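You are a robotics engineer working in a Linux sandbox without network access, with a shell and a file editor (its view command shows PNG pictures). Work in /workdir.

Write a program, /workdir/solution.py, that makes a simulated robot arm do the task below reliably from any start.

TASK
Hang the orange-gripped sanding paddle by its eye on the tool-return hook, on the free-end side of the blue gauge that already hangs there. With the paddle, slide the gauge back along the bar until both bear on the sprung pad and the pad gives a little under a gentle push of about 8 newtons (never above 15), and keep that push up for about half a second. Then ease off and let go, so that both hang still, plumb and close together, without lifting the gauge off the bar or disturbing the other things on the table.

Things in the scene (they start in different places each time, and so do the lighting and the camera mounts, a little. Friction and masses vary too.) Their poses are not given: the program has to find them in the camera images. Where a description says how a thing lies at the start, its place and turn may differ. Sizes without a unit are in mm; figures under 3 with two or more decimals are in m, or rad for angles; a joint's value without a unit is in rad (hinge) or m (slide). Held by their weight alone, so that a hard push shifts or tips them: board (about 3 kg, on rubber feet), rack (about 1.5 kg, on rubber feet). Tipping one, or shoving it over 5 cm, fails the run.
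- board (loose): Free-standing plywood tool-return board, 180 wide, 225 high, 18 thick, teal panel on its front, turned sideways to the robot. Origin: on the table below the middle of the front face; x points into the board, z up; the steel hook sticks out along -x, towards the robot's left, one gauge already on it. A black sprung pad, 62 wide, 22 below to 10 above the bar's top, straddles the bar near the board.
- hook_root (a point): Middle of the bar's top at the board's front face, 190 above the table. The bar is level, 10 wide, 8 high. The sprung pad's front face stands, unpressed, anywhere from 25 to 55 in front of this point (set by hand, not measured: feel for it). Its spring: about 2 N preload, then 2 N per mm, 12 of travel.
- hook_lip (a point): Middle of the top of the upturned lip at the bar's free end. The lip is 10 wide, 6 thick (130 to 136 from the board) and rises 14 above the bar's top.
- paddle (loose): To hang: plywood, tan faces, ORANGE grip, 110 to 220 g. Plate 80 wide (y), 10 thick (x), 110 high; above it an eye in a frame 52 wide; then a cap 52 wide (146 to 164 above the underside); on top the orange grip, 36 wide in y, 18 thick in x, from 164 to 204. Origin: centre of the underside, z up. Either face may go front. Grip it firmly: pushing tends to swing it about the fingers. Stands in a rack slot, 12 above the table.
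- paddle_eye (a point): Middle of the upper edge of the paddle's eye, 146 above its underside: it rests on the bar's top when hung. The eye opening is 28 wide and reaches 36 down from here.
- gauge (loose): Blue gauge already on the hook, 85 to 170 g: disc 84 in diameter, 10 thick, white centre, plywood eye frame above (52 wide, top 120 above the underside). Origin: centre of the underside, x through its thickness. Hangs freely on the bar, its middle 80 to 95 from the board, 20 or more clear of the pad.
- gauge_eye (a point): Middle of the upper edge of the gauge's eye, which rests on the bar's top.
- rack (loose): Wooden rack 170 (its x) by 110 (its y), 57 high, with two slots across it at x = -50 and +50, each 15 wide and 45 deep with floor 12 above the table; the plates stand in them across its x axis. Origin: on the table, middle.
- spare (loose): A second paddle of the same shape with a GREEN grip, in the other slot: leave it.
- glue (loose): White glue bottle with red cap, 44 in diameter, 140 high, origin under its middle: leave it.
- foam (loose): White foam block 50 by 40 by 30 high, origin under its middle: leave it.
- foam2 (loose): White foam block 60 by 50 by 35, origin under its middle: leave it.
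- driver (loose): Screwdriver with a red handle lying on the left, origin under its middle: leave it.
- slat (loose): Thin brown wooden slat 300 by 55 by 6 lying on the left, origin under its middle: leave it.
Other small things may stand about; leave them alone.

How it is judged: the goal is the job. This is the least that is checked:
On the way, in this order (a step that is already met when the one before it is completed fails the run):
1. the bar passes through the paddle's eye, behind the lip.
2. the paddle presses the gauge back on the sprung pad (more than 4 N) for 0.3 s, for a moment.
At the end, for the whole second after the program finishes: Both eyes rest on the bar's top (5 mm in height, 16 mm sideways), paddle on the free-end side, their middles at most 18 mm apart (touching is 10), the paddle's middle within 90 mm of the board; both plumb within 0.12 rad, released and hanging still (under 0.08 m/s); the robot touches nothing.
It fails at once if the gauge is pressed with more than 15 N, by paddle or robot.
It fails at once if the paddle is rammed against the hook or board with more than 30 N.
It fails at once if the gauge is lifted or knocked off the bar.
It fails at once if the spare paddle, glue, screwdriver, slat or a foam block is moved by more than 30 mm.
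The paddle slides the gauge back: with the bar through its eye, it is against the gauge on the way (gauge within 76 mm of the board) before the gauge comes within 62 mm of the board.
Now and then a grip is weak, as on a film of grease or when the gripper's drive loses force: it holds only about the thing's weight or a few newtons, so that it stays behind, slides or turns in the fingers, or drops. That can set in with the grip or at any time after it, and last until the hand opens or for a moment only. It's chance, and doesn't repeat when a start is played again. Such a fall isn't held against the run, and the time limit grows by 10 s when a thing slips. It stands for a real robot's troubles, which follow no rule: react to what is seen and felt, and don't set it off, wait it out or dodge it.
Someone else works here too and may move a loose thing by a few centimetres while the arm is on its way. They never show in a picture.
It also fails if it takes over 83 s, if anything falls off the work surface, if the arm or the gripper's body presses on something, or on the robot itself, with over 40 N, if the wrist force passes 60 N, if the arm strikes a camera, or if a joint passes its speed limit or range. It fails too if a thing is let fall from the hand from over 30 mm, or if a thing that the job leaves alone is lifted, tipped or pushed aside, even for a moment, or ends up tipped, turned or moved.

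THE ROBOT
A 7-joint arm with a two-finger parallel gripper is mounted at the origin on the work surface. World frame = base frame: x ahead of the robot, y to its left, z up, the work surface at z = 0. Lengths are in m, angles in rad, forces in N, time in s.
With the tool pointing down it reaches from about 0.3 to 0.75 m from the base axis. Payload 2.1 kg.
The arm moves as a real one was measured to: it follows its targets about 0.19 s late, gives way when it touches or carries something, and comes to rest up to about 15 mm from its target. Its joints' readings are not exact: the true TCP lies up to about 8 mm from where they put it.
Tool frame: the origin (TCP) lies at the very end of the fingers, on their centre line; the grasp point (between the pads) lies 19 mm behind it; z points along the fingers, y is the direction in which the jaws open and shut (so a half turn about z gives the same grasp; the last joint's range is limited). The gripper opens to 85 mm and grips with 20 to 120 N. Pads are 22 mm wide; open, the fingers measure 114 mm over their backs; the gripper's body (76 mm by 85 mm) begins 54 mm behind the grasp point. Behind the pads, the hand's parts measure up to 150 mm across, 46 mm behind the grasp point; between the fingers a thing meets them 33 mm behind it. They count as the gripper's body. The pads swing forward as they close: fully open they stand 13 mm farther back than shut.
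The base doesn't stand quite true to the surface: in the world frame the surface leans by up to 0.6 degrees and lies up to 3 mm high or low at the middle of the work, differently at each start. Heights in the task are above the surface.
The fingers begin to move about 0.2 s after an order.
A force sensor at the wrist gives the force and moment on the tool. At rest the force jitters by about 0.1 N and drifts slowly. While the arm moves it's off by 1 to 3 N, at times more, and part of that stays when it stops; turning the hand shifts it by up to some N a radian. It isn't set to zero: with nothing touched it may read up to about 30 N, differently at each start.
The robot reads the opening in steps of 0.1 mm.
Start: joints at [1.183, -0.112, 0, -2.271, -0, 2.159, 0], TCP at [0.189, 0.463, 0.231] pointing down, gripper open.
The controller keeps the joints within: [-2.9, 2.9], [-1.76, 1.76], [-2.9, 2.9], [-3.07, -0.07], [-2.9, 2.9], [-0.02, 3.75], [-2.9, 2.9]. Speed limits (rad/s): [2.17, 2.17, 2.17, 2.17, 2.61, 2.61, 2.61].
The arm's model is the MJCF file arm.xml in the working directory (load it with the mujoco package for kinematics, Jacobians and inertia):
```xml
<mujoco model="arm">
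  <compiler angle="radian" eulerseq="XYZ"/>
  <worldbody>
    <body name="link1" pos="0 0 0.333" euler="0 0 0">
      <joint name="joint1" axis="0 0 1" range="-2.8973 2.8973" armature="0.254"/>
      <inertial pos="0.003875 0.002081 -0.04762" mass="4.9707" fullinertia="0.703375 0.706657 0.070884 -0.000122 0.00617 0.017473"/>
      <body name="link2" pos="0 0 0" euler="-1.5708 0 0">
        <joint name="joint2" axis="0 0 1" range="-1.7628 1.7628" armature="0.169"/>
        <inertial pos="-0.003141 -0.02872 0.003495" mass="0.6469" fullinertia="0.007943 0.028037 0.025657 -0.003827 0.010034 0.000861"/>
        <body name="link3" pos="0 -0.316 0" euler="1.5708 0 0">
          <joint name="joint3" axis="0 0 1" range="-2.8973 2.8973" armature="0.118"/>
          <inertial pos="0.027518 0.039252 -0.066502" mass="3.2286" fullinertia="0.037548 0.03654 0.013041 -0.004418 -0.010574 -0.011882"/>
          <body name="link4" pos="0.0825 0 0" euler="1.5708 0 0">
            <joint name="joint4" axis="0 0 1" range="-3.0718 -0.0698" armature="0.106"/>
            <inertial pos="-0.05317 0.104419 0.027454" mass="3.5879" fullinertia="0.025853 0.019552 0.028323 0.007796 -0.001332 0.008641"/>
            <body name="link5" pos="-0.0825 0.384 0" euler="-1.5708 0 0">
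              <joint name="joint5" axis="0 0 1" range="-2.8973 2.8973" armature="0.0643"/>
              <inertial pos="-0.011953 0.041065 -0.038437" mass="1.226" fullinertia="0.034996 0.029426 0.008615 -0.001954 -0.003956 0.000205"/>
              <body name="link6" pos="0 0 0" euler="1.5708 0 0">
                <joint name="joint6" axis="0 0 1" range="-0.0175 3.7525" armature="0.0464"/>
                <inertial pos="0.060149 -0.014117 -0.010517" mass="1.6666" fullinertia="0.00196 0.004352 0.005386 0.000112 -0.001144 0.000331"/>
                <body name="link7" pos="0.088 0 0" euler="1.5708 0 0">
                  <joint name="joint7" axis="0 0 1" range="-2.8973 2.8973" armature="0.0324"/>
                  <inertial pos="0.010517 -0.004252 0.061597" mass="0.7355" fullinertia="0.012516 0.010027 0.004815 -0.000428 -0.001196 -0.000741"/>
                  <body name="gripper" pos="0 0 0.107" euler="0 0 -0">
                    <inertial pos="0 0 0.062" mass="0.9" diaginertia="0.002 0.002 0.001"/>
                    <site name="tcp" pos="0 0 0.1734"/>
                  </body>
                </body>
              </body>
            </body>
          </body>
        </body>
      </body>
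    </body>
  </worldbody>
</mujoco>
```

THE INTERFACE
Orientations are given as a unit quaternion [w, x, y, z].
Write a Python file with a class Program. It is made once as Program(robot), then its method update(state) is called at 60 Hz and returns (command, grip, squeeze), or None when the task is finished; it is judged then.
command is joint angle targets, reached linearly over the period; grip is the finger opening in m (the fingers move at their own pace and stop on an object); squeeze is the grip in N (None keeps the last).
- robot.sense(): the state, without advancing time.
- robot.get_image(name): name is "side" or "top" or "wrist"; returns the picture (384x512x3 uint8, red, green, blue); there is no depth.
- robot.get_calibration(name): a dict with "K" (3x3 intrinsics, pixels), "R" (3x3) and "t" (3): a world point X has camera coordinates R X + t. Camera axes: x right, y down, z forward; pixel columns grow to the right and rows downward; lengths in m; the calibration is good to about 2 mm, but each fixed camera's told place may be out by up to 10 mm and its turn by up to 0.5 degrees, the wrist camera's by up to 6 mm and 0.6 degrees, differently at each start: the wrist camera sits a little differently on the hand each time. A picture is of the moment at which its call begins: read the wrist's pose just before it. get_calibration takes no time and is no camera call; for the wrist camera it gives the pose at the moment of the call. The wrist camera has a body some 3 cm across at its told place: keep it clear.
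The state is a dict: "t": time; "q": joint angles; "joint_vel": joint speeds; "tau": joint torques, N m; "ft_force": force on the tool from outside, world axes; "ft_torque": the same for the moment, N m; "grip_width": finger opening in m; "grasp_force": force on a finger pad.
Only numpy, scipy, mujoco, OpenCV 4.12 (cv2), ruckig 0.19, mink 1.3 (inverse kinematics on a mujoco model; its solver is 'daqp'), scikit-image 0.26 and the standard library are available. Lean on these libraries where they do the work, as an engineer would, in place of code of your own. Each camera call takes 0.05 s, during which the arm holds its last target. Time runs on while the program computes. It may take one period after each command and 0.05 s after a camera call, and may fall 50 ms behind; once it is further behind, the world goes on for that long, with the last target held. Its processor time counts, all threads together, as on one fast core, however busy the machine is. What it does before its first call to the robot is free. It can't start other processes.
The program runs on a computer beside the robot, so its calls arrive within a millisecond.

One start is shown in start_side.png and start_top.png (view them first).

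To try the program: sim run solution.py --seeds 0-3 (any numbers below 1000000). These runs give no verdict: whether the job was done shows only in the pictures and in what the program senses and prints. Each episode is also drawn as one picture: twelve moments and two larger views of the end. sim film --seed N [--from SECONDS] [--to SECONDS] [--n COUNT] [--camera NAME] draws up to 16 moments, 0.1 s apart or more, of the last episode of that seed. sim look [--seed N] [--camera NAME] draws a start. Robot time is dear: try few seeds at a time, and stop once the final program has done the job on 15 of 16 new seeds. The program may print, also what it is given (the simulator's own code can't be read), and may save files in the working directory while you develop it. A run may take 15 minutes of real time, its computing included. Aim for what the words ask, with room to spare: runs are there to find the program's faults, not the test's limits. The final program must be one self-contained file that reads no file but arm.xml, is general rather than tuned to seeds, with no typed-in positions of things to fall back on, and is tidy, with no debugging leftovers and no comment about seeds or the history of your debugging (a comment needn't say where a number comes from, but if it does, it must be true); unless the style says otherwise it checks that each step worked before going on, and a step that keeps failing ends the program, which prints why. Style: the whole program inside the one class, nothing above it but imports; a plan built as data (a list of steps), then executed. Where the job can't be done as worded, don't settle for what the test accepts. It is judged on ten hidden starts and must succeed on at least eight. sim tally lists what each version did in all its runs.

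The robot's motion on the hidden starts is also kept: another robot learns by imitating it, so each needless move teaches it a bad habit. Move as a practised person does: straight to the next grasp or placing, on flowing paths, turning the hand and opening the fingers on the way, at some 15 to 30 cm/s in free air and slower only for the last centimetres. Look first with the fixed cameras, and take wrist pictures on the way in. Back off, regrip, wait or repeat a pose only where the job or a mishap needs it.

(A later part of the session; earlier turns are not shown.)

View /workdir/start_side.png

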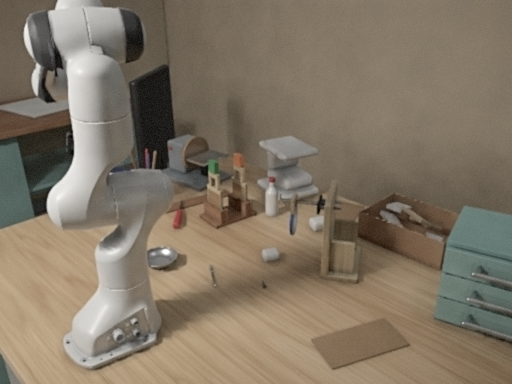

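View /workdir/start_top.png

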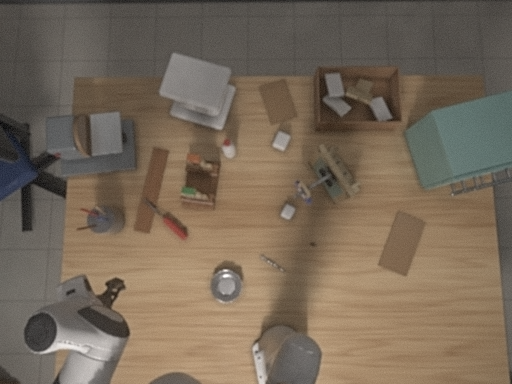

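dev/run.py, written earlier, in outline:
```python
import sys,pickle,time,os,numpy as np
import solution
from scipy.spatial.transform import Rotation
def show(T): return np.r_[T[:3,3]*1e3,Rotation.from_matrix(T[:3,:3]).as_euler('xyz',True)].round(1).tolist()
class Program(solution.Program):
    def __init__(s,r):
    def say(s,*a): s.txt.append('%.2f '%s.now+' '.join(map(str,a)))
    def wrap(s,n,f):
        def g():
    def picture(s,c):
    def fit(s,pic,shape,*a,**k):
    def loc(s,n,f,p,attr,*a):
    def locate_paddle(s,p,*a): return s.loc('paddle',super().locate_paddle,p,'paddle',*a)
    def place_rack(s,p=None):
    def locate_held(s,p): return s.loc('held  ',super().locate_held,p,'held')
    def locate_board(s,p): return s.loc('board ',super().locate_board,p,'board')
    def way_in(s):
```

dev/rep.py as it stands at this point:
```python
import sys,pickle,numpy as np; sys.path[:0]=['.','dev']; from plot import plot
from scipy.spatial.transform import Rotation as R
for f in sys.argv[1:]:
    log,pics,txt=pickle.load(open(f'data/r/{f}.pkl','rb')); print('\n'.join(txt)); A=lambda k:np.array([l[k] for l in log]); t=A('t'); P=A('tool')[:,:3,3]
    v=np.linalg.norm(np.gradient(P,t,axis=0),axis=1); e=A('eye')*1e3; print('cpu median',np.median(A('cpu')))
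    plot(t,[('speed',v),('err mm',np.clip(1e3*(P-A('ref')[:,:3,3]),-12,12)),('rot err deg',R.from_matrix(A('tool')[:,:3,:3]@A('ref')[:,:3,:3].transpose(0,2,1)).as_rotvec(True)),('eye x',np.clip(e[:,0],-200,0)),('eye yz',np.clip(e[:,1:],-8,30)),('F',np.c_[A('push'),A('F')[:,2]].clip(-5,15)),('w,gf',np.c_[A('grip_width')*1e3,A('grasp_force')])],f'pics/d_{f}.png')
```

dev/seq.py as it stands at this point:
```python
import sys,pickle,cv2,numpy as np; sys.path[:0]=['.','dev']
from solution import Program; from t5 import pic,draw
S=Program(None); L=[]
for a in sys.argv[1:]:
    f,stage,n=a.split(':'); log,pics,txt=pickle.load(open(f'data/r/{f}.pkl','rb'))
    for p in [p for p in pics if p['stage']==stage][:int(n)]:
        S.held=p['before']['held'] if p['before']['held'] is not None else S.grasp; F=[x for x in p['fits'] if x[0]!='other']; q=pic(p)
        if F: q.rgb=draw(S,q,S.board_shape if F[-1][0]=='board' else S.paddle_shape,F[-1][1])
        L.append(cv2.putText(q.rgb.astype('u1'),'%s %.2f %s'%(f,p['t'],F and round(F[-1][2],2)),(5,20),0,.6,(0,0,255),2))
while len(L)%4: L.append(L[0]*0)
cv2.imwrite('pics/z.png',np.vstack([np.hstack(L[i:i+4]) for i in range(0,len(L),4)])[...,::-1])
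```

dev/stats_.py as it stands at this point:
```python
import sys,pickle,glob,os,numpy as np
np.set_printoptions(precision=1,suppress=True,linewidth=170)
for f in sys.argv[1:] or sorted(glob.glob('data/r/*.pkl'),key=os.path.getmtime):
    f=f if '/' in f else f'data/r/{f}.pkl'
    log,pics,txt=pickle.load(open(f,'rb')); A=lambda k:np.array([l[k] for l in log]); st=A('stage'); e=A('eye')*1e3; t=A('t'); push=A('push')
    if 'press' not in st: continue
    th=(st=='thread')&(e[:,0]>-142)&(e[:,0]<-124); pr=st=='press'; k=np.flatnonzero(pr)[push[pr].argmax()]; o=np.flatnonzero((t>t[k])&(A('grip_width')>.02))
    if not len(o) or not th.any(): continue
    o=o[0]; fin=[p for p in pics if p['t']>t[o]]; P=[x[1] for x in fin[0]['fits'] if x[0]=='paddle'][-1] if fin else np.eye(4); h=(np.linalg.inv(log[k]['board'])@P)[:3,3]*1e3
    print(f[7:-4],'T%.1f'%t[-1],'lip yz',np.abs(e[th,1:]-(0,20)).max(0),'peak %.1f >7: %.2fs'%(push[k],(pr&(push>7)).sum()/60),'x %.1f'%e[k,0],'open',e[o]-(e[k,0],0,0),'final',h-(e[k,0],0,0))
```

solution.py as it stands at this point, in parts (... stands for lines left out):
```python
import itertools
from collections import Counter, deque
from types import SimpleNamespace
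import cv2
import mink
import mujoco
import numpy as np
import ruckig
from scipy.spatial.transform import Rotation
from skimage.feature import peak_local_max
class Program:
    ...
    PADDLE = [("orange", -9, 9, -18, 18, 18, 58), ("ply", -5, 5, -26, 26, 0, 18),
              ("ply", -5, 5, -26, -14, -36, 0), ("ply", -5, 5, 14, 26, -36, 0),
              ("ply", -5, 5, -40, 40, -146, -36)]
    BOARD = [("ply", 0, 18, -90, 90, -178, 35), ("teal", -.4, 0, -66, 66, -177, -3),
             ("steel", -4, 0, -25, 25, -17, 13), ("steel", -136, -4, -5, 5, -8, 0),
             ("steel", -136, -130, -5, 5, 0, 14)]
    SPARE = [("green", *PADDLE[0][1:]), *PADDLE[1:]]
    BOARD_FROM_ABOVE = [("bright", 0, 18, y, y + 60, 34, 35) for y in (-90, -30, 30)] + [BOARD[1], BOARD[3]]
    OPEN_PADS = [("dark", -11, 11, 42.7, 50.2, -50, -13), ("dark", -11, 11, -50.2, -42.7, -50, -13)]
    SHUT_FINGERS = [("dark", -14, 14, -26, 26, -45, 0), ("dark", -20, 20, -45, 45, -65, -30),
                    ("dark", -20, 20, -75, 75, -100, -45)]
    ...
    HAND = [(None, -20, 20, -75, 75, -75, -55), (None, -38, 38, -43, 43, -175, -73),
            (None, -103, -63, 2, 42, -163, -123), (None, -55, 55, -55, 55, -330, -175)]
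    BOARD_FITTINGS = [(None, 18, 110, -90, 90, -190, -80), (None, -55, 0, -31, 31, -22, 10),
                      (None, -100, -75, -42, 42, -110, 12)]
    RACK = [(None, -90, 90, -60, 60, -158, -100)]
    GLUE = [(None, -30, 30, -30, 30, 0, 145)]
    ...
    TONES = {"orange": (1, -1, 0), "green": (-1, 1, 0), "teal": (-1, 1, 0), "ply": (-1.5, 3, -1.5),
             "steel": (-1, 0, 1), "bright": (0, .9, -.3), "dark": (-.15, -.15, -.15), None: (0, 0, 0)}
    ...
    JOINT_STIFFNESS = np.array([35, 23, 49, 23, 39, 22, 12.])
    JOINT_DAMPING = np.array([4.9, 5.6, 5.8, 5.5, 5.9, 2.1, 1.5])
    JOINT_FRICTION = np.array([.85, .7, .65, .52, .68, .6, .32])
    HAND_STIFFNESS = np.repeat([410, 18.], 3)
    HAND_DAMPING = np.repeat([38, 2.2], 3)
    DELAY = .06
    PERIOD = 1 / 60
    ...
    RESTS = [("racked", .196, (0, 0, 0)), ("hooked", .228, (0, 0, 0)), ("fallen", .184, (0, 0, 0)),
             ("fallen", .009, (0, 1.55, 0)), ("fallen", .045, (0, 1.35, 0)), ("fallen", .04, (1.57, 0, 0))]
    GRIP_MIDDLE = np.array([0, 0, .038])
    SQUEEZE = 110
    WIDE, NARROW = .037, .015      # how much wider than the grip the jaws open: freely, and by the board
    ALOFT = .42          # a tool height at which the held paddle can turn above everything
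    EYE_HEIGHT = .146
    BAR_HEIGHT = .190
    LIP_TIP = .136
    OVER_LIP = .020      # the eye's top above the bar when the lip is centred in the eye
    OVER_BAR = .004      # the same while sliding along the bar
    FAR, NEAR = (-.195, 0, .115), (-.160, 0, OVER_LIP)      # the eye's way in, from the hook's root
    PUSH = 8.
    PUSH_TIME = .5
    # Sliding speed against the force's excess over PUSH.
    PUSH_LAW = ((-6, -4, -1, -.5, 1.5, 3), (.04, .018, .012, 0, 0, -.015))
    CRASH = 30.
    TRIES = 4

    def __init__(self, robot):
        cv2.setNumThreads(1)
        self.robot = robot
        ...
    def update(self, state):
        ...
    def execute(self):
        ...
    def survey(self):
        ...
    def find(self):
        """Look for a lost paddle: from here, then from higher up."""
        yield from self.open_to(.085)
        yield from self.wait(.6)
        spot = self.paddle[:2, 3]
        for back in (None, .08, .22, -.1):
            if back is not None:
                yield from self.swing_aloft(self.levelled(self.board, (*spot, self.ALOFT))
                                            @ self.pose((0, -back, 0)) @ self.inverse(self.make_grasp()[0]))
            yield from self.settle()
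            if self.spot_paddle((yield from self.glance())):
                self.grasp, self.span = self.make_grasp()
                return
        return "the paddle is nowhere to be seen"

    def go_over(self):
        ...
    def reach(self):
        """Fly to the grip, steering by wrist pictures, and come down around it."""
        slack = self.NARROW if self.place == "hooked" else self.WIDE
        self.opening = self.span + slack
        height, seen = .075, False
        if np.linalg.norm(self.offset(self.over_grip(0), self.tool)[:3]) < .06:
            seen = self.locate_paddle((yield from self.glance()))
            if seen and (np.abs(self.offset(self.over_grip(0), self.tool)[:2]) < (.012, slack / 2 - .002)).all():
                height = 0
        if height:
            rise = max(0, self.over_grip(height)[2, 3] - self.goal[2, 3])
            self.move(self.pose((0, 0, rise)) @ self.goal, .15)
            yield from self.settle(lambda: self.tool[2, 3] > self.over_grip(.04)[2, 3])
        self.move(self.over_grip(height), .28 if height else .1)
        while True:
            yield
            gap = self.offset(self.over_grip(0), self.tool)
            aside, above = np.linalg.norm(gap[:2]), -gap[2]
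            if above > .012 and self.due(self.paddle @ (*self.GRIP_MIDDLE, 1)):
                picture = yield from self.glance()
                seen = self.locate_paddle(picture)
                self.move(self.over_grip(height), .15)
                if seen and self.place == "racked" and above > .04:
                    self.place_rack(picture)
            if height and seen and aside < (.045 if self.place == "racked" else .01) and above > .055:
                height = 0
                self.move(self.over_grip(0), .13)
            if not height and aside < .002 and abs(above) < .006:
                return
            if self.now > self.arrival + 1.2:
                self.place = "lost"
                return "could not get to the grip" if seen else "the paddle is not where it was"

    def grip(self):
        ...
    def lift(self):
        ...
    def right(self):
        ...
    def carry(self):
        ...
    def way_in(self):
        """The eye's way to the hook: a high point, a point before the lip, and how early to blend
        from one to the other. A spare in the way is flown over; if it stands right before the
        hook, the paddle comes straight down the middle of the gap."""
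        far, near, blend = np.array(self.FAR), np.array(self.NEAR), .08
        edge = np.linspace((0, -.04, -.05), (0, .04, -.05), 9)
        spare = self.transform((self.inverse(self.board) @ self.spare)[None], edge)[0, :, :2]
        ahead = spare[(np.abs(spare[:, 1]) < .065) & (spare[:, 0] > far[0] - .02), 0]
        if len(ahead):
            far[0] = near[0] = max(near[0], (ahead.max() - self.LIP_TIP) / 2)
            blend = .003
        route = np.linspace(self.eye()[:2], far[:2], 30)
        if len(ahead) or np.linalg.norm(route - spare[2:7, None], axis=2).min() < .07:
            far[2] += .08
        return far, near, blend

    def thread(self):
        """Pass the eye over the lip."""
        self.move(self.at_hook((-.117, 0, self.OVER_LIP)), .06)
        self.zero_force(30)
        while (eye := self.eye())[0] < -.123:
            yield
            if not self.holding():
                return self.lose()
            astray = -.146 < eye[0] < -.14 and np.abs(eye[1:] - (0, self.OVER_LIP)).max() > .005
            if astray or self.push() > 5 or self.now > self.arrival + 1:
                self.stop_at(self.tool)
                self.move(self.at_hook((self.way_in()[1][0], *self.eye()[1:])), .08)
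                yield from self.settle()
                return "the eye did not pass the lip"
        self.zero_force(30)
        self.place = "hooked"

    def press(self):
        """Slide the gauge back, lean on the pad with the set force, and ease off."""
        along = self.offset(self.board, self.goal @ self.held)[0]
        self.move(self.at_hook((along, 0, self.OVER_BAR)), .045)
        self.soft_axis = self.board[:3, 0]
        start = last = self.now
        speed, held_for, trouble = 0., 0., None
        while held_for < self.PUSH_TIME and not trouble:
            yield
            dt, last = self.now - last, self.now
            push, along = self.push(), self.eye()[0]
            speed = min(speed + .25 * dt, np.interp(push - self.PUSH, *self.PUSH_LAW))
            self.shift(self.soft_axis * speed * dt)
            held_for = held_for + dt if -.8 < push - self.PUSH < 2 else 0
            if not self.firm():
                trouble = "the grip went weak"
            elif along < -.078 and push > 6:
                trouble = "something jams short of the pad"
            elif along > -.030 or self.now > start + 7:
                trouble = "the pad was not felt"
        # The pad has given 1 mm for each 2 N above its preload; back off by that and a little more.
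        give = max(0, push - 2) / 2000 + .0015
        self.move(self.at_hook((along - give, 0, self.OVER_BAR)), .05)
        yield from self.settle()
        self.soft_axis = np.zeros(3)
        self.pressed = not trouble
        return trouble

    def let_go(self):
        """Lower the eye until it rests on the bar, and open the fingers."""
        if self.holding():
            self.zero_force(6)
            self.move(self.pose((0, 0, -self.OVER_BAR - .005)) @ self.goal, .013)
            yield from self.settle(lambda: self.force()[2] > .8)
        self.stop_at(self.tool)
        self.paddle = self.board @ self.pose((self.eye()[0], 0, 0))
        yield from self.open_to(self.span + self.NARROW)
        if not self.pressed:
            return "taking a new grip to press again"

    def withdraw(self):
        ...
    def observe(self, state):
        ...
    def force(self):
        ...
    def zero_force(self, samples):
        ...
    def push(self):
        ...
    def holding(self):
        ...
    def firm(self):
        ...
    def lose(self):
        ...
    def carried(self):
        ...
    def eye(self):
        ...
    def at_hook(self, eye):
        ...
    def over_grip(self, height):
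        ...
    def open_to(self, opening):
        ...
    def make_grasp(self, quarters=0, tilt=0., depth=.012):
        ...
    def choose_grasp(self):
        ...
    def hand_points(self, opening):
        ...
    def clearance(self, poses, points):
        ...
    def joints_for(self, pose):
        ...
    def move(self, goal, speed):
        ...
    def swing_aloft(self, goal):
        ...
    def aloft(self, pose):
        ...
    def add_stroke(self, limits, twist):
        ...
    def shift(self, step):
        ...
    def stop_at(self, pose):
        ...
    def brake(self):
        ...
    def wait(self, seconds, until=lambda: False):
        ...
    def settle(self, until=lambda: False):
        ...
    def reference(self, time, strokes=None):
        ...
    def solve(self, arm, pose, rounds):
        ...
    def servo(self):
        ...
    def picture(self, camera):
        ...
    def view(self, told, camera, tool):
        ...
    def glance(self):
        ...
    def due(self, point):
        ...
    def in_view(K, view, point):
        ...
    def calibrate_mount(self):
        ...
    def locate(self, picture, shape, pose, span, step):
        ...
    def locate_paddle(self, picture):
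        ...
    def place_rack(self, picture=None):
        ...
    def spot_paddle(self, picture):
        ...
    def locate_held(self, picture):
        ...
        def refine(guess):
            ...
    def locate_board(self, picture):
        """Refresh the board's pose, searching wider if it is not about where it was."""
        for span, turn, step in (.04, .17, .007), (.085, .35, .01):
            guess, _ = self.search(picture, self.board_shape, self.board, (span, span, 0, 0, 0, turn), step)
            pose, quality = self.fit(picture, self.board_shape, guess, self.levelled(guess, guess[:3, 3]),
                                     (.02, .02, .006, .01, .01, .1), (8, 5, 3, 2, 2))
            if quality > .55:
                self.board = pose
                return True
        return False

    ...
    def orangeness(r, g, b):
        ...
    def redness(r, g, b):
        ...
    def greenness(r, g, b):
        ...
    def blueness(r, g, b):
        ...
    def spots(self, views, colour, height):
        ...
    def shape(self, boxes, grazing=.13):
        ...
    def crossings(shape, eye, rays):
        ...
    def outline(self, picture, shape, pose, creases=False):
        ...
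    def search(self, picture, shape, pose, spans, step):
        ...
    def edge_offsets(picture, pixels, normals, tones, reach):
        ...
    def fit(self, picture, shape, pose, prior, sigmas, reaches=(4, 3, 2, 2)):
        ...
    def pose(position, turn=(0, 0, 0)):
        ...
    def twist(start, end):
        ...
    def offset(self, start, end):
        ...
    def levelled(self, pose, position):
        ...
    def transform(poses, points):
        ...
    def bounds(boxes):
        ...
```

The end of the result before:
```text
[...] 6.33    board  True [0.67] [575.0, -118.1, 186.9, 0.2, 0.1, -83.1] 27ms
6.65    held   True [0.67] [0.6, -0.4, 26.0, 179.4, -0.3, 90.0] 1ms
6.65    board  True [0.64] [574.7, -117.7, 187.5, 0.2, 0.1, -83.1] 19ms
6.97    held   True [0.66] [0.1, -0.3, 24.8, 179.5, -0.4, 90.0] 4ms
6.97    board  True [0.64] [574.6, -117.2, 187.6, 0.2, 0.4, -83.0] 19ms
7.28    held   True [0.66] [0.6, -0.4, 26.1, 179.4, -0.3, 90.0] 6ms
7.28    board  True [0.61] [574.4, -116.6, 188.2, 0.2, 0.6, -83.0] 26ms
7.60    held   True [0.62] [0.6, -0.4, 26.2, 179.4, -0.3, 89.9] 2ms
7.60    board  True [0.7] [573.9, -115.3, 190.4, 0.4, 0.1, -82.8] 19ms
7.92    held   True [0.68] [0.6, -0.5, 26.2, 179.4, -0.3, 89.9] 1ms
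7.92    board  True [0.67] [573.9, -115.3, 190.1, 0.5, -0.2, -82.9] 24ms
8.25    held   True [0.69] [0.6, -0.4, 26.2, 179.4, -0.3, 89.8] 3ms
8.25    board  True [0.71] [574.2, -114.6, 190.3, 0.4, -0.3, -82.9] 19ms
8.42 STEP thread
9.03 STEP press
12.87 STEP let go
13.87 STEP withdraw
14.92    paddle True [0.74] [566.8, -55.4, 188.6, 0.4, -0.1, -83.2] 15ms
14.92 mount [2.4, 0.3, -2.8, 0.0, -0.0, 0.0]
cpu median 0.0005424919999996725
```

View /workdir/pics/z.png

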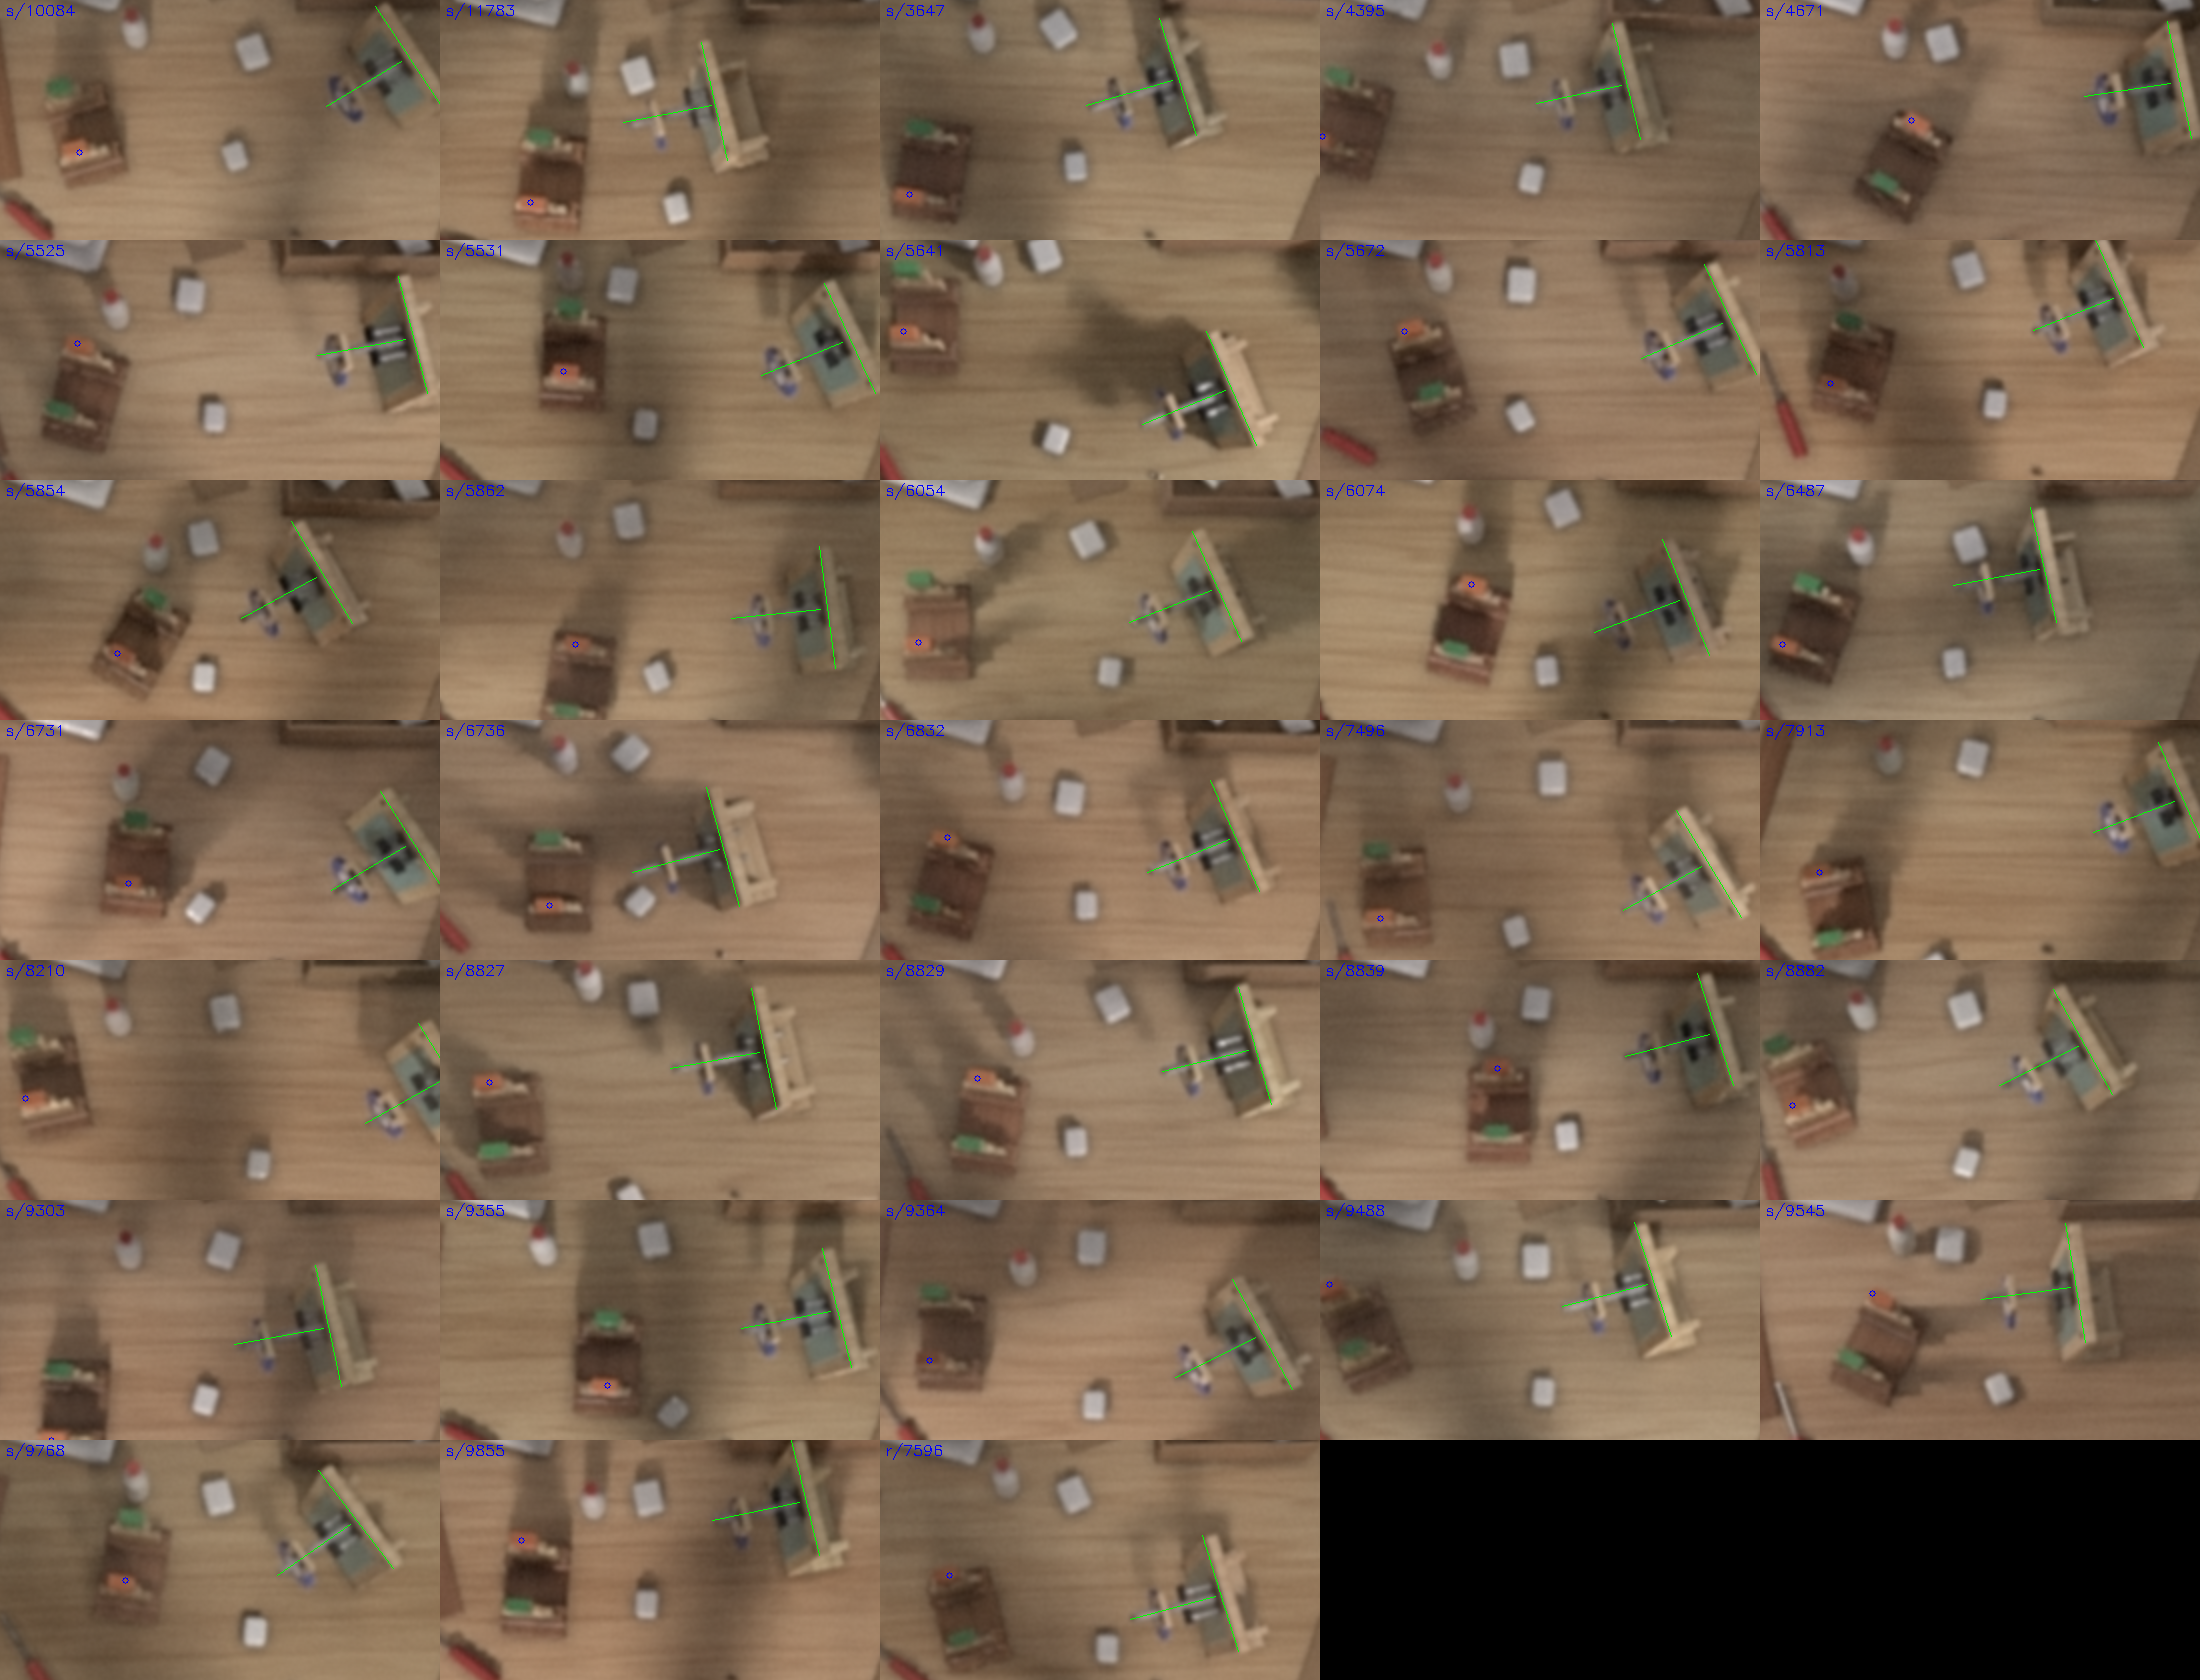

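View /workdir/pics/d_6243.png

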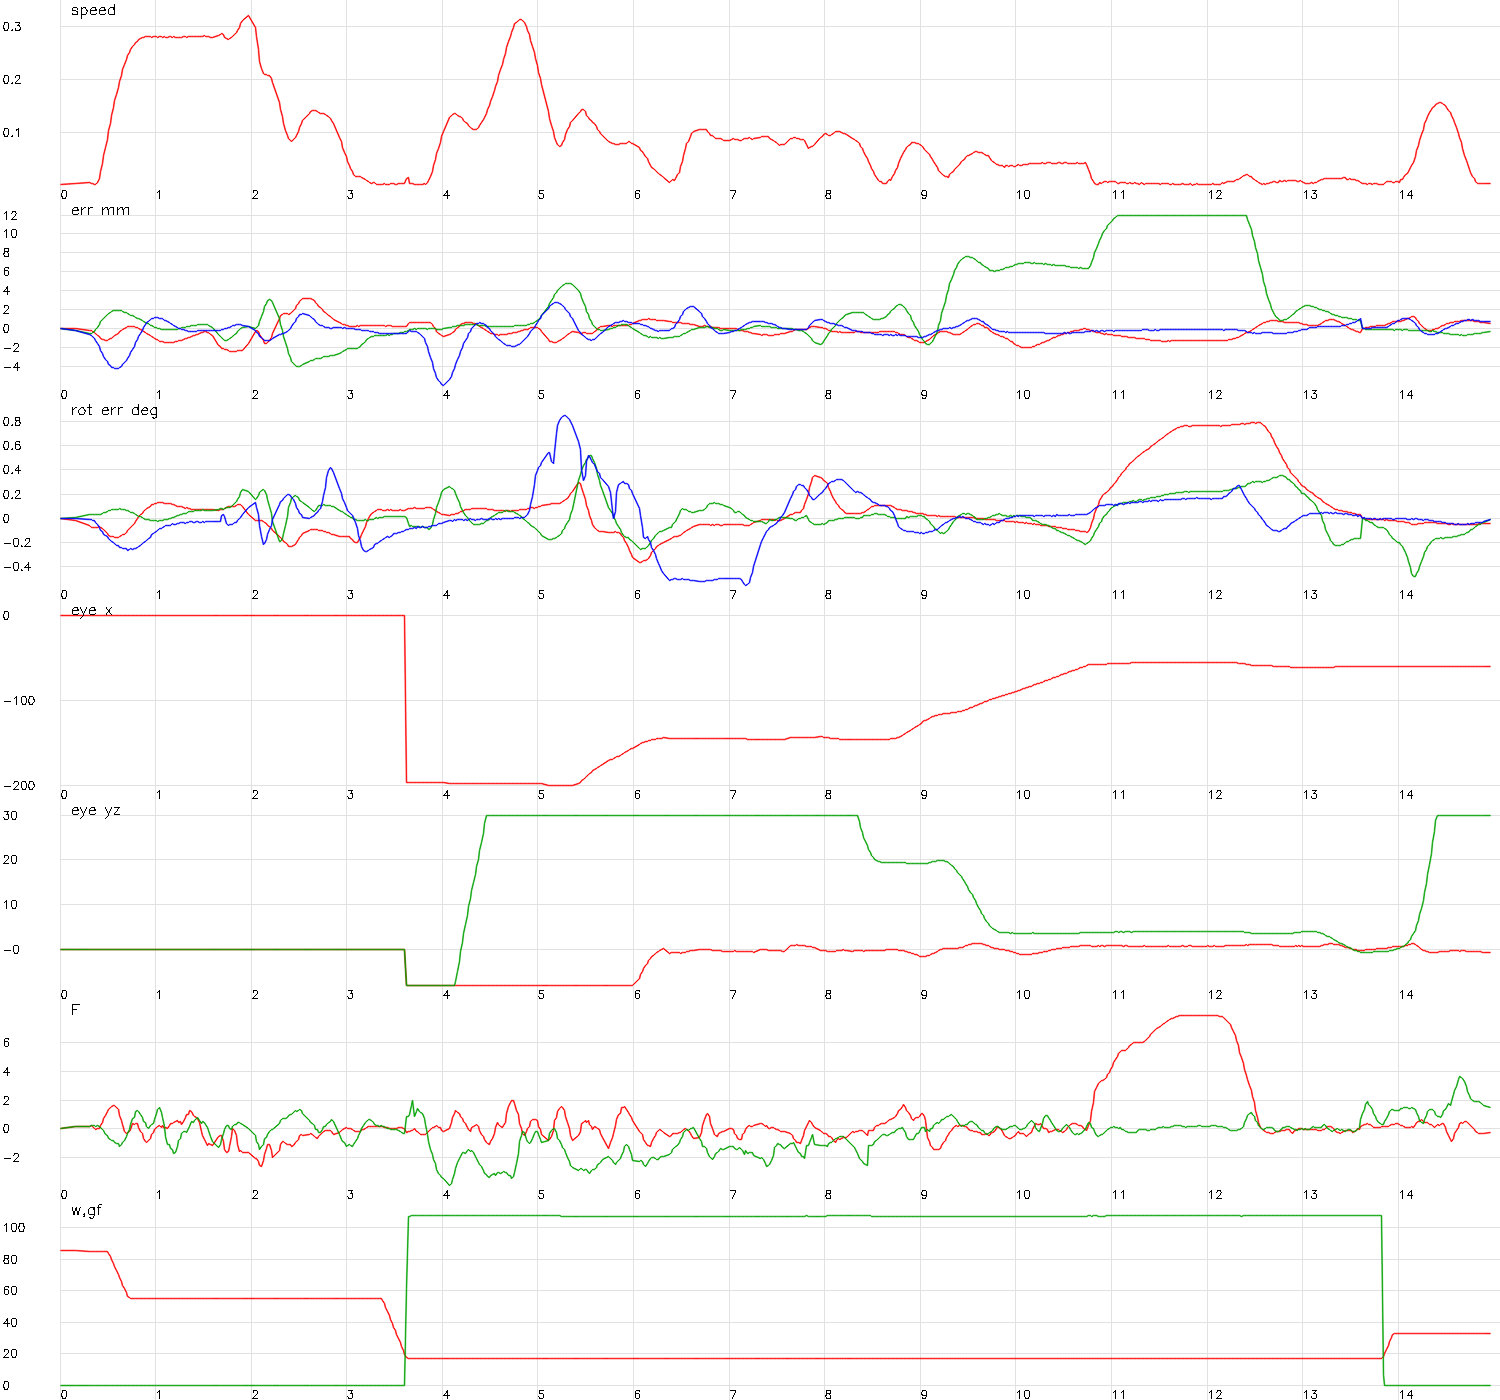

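```bash
cd /workdir; python - <<'E'
s=open('solution.py').read()
def rep(a,b):
    global s
    assert s.count(a)==1,(a,s.count(a)); s=s.replace(a,b)
rep("(-6, -4, -1, -.5, 1.5, 3), (.04, .018, .012, 0, 0, -.015)","(-6, -4, -.8, -.3, 1.5, 3), (.04, .02, .013, 0, 0, -.015)")
rep("if not height and aside < .002 and abs(above) < .006:","if not height and aside < .003 and abs(above) < .012:")
rep("            if quality > .55:\n                self.board","            if quality > .5:\n                self.board")
rep('''            elif along < -.078 and push > 6:''','''            elif self.force()[2] > 3 + push / 2:
                trouble = "the paddle has slipped down onto the bar"
            elif along < -.078 and push > 6:''')
rep("self.move(self.at_hook((along - give, 0, self.OVER_BAR)), .05)","if trouble:\n            self.stop_at(self.tool)\n        self.move(self.at_hook((max(along - give, self.BEHIND_LIP), 0, self.eye()[2])), .05)")
rep("self.at_hook((-.117, 0, self.OVER_LIP))","self.at_hook((self.BEHIND_LIP, 0, self.OVER_LIP))")
rep("        while (eye := self.eye())[0] < -.123:","        while (eye := self.eye())[0] < self.BEHIND_LIP - .006:")
rep("    LIP_TIP = .136\n","    LIP_TIP, BEHIND_LIP = -.136, -.117      # along the bar, from the hook's root\n")
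rep("(ahead.max() - self.LIP_TIP) / 2","(ahead.max() + self.LIP_TIP) / 2")
rep("self.move(self.pose((0, 0, -self.OVER_BAR - .005)) @ self.goal, .013)","self.move(self.pose((0, 0, -self.eye()[2] - .005)) @ self.goal, .016)")
rep('''        yield from self.open_to(.085)
        yield from self.wait(.6)
''','''        if not self.opening:
            yield from self.open_to(.085)
            yield from self.wait(.6)
''')
open('solution.py','w').write(s)
E
cat > dev/fault.py <<'E'
import sys,numpy as np; sys.path[:0]=['.','dev']
import run
MODE={5596:'weak_carry',8352:'weak_press',8691:'slip_thread',9567:'slip_carry',9222:'moved',5130:'slip_press',7596:'slip_lift',6736:'moved'}
class Program(run.Program):
    t0=None; done=False
    def survey(s):
        r=yield from super().survey()
        if MODE[s.id]=='moved':
            k=1 if s.id%4 else -1
            s.board=s.pose((.035*k,-.035*k,0))@s.board@s.pose((0,0,0),(0,0,.15*k)); s.paddle=s.pose((-.035*k,.035,0))@s.paddle; s.place_rack()
        return r
    def update(s,st):
        r=super().update(st)
        if r is None: print(MODE[s.id]); return r
        m=MODE.get(s.id,'')
        if s.done or '_' not in m: return r
        if s.t0 is None and (m=='weak_press' and s.stage=='press' and s.push()>5 or m=='weak_carry' and s.stage=='carry' or m=='slip_press' and s.stage=='thread' and s.eye()[0]>-.133 or m=='slip_thread' and s.stage=='thread' or m=='slip_carry' and s.stage=='carry' or m=='slip_lift' and s.stage=='lift'): s.t0=s.now; s.say('FAULT',m)
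        if s.t0 is None: return r
        if m.startswith('weak'):
            if r[1]>0: s.done=True
            return r[0],r[1],20
        if s.now>s.t0+(.07 if m!='slip_lift' else .2): s.done=True
        return r[0],.0195,r[2]
E
sim run dev/fault.py --seeds 100,101,102,103,105,106,107,227 | grep -v drawn
```

```text
seed 100: ran (14.38 s, 0.2 s of it while the program computed)
  peaks (forces smoothed over 0.04 s; joint_speed as a share of its limit): {'wrist_N': 7.88, 'joint_speed': 0.4}
  printed:
    Done after 13.0 s.
    id 5596
    weak_carry
seed 101: ran (13.65 s, 0.2 s of it while the program computed)
  peaks (forces smoothed over 0.04 s; joint_speed as a share of its limit): {'wrist_N': 8.02, 'joint_speed': 0.39}
  printed:
    Done after 12.3 s.
    id 8352
    weak_press
seed 102: ran (15.58 s, 0.12 s of it while the program computed)
  peaks (forces smoothed over 0.04 s; joint_speed as a share of its limit): {'wrist_N': 7.98, 'joint_speed': 0.4}
  printed:
    4.5 s, lift: the grip is weak or the paddle slipped
    Done after 14.2 s.
    id 7596
    slip_lift
seed 103: ran (41.02 s, 1.57 s of it while the program computed)
  peaks (forces smoothed over 0.04 s; joint_speed as a share of its limit): {'wrist_N': 8.55, 'joint_speed': 0.49}
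  printed:
    5.2 s, lift: the grip is weak or the paddle slipped
    8.8 s, thread: the paddle fell
    33.7 s, withdraw: the paddle does not hang plumb against the gauge
    Done after 38.6 s.
    id 8691
    slip_thread
seed 105: ran (44.62 s, 13.18 s of it while the program computed)
  peaks (forces smoothed over 0.04 s; joint_speed as a share of its limit): {'wrist_N': 2.89, 'joint_speed': 0.36}
  printed:
    4.3 s, carry: the paddle fell
    12.6 s, find: the paddle is nowhere to be seen
    18.8 s, find: the paddle is nowhere to be seen
    25.1 s, find: the paddle is nowhere to be seen
    31.3 s, find: the paddle is nowhere to be seen
    Giving up: 'find' keeps failing.
    id 9567
    slip_carry
seed 106: ran (14.07 s, 0.17 s of it while the program computed)
  peaks (forces smoothed over 0.04 s; joint_speed as a share of its limit): {'wrist_N': 7.92, 'joint_speed': 0.55}
  printed:
    Done after 12.7 s.
    id 9222
    moved
seed 107: ran (16.54 s, 0.19 s of it while the program computed)
  peaks (forces smoothed over 0.04 s; joint_speed as a share of its limit): {'wrist_N': 8.32, 'joint_speed': 0.29}
  printed:
    7.6 s, press: the grip went weak
    8.1 s, let go: taking a new grip to press again
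    Done after 15.1 s.
    id 5130
    slip_press
seed 227: ran (13.68 s, 0.12 s of it while the program computed)
  peaks (forces smoothed over 0.04 s; joint_speed as a share of its limit): {'wrist_N': 8.32, 'joint_speed': 0.55}
  printed:
    Done after 12.3 s.
    id 6736
    moved
8 run
```

```bash
cd /workdir; python dev/rep.py 8691 | cut -c1-130 | awk '$1>24 || ($1>3 && $1<6)' | grep -v way; python - <<'E'
import pickle,numpy as np
for f in ['5596','8352']:
    log=pickle.load(open(f'data/r/{f}.pkl','rb'))[0]; print([round(l['grasp_force']) for l in log[::30]])
E
python dev/seq.py 9567:find:4 8691:withdraw:4; python dev/stats_.py | tail -16
```

View /workdir/pics/z.png

```text
3.43 STEP lift
4.02    held   True [0.76] [1.5, -0.7, 25.4, -180.0, -0.2, 90.1] 4ms
5.17    -> the grip is weak or the paddle slipped
5.17 STEP reach
5.23    paddle True [0.77] [557.8, 106.8, 158.1, 0.2, -0.8, -20.2] 17ms
5.25 STEP grip
5.72 STEP lift
24.73 STEP carry
24.82    held   True [0.44, 0.25] [31.6, -0.2, 24.7, 180.0, -55.3, 180.0] 46ms
24.82    board  False [0.3, 0.32] [532.3, -287.3, 190.1, 0.2, -1.1, -62.3] 55ms
25.13    held   True [0.42, 0.26] [31.6, -0.2, 24.7, 180.0, -55.2, 180.0] 29ms
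25.13    board  False [0.3, 0.19] [532.3, -287.3, 190.1, 0.2, -1.1, -62.3] 39ms
25.45    held   True [0.43, 0.32] [31.6, -0.3, 24.9, 180.0, -55.2, 180.0] 31ms
25.45    board  True [0.72] [535.9, -284.1, 187.6, 0.6, -0.1, -61.8] 15ms
25.78    held   True [0.43, 0.33] [32.0, -0.1, 25.2, -179.9, -55.4, 179.9] 46ms
25.78    board  True [0.75] [535.7, -284.1, 187.1, 0.6, -0.3, -61.6] 21ms
26.10    held   True [0.41, 0.25] [32.2, -0.4, 25.3, -179.8, -55.4, 179.9] 31ms
26.10    board  True [0.74] [535.1, -283.9, 186.9, 0.6, -0.2, -61.6] 19ms
26.28 STEP thread
27.17 STEP press
30.52 STEP let go
31.32 STEP withdraw
32.37    paddle True [0.55] [505.1, -224.7, 186.1, 0.9, 5.0, -61.5] 18ms
32.83    paddle False [0.49, 0.49] [505.1, -224.7, 186.1, 0.9, 5.0, -61.5] 47ms
33.30    paddle False [0.47, 0.48] [505.1, -224.7, 186.1, 0.9, 5.0, -61.5] 43ms
33.70    -> the paddle does not hang plumb against the gauge
33.70 STEP reach
33.78    paddle False [0.45, 0.48] [505.1, -224.7, 186.1, 0.9, 5.0, -61.5] 42ms
34.10    paddle True [0.52] [504.3, -223.3, 184.6, 1.1, 7.8, -61.0] 20ms
34.42    paddle True [0.63] [505.6, -226.9, 186.9, 0.9, 0.8, -62.8] 22ms
34.73    paddle True [0.71] [505.1, -226.8, 188.1, 0.4, 0.1, -62.4] 18ms
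34.83 STEP grip
35.17 STEP press
36.98 STEP let go
37.58 STEP withdraw
38.63    paddle True [0.72] [505.1, -226.4, 188.7, 0.7, 0.2, -62.3] 17ms
38.63 mount [1.9, -3.9, -0.7, 0.0, -0.0, 0.0]
cpu median 0.0
[0, 0, 0, 0, 0, 0, 107, 107, 107, 107, 107, 107, 107, 107, 107, 107, 107, 107, 107, 107, 107, 107, 108, 0, 0]
[0, 0, 0, 0, 0, 108, 107, 107, 107, 107, 107, 107, 107, 107, 107, 108, 108, 108, 108, 107, 107, 0, 0]
6918 T14.4 lip yz [1.6 2.2] peak 7.3 >7: 0.75s x -52.6 open [-4.6 -1.  -2.5] final [-3.4 -0.6 -3.9]
9469 T15.1 lip yz [1.5 3.1] peak 8.3 >7: 0.90s x -52.4 open [-4.7  1.4 -1.5] final [-4.   1.2 -1.8]
8826 T26.5 lip yz [0.3 0.5] peak 8.7 >7: 0.87s x -39.6 open [-0.   1.6  2.8] final [-5.7  0.9  3.4]
4010 T28.2 lip yz [2.6 0.7] peak 8.2 >7: 0.82s x -41.1 open [-5.6  0.5  1.1] final [-5.3  0.2 -0.7]
4934 T30.5 lip yz [1.6 2.4] peak 8.1 >7: 0.80s x -47.6 open [0.  0.8 3.4] final [-9.1  2.6  0.4]
11783 T13.4 lip yz [1.1 1.4] peak 8.0 >7: 0.77s x -48.8 open [-6.6  0.5  1.1] final [-3.7  0.1 -0.4]
6243 T15.0 lip yz [1.6 1. ] peak 7.9 >7: 0.80s x -55.3 open [-5.2  0.1 -0.6] final [-4.4  0.  -1.3]
8352 T12.3 lip yz [1.1 0.4] peak 8.3 >7: 0.83s x -66.6 open [-6.6  0.2 -0.5] final [-5.8 -0.  -1.2]
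7596 T14.3 lip yz [0.8 0.5] peak 8.0 >7: 0.78s x -67.3 open [-7.3  1.   0.6] final [-4.5  0.7 -0.6]
5596 T13.1 lip yz [1.2 0.4] peak 7.8 >7: 0.82s x -58.6 open [-5.8  1.   2.5] final [-4.   1.2  1.4]
9222 T12.8 lip yz [2.2 1. ] peak 8.0 >7: 0.77s x -47.7 open [-5.7 -0.3 -2.3] final [-4.1 -1.2 -2.1]
5130 T15.2 lip yz [1.6 0.4] peak 8.2 >7: 0.82s x -43.2 open [-6.6  0.3 -0.8] final [-5.8  0.4 -2.1]
8691 T39.6 lip yz [0.9 1.1] peak 8.4 >7: 1.60s x -57.7 open [-0.   1.8  2.5] final [-8.7  1.7 -0.6]
6736 T12.4 lip yz [1.2 0.9] peak 8.5 >7: 0.82s x -40.3 open [-5.3  2.6  1.5] final [-5.5  4.2  2.1]
```

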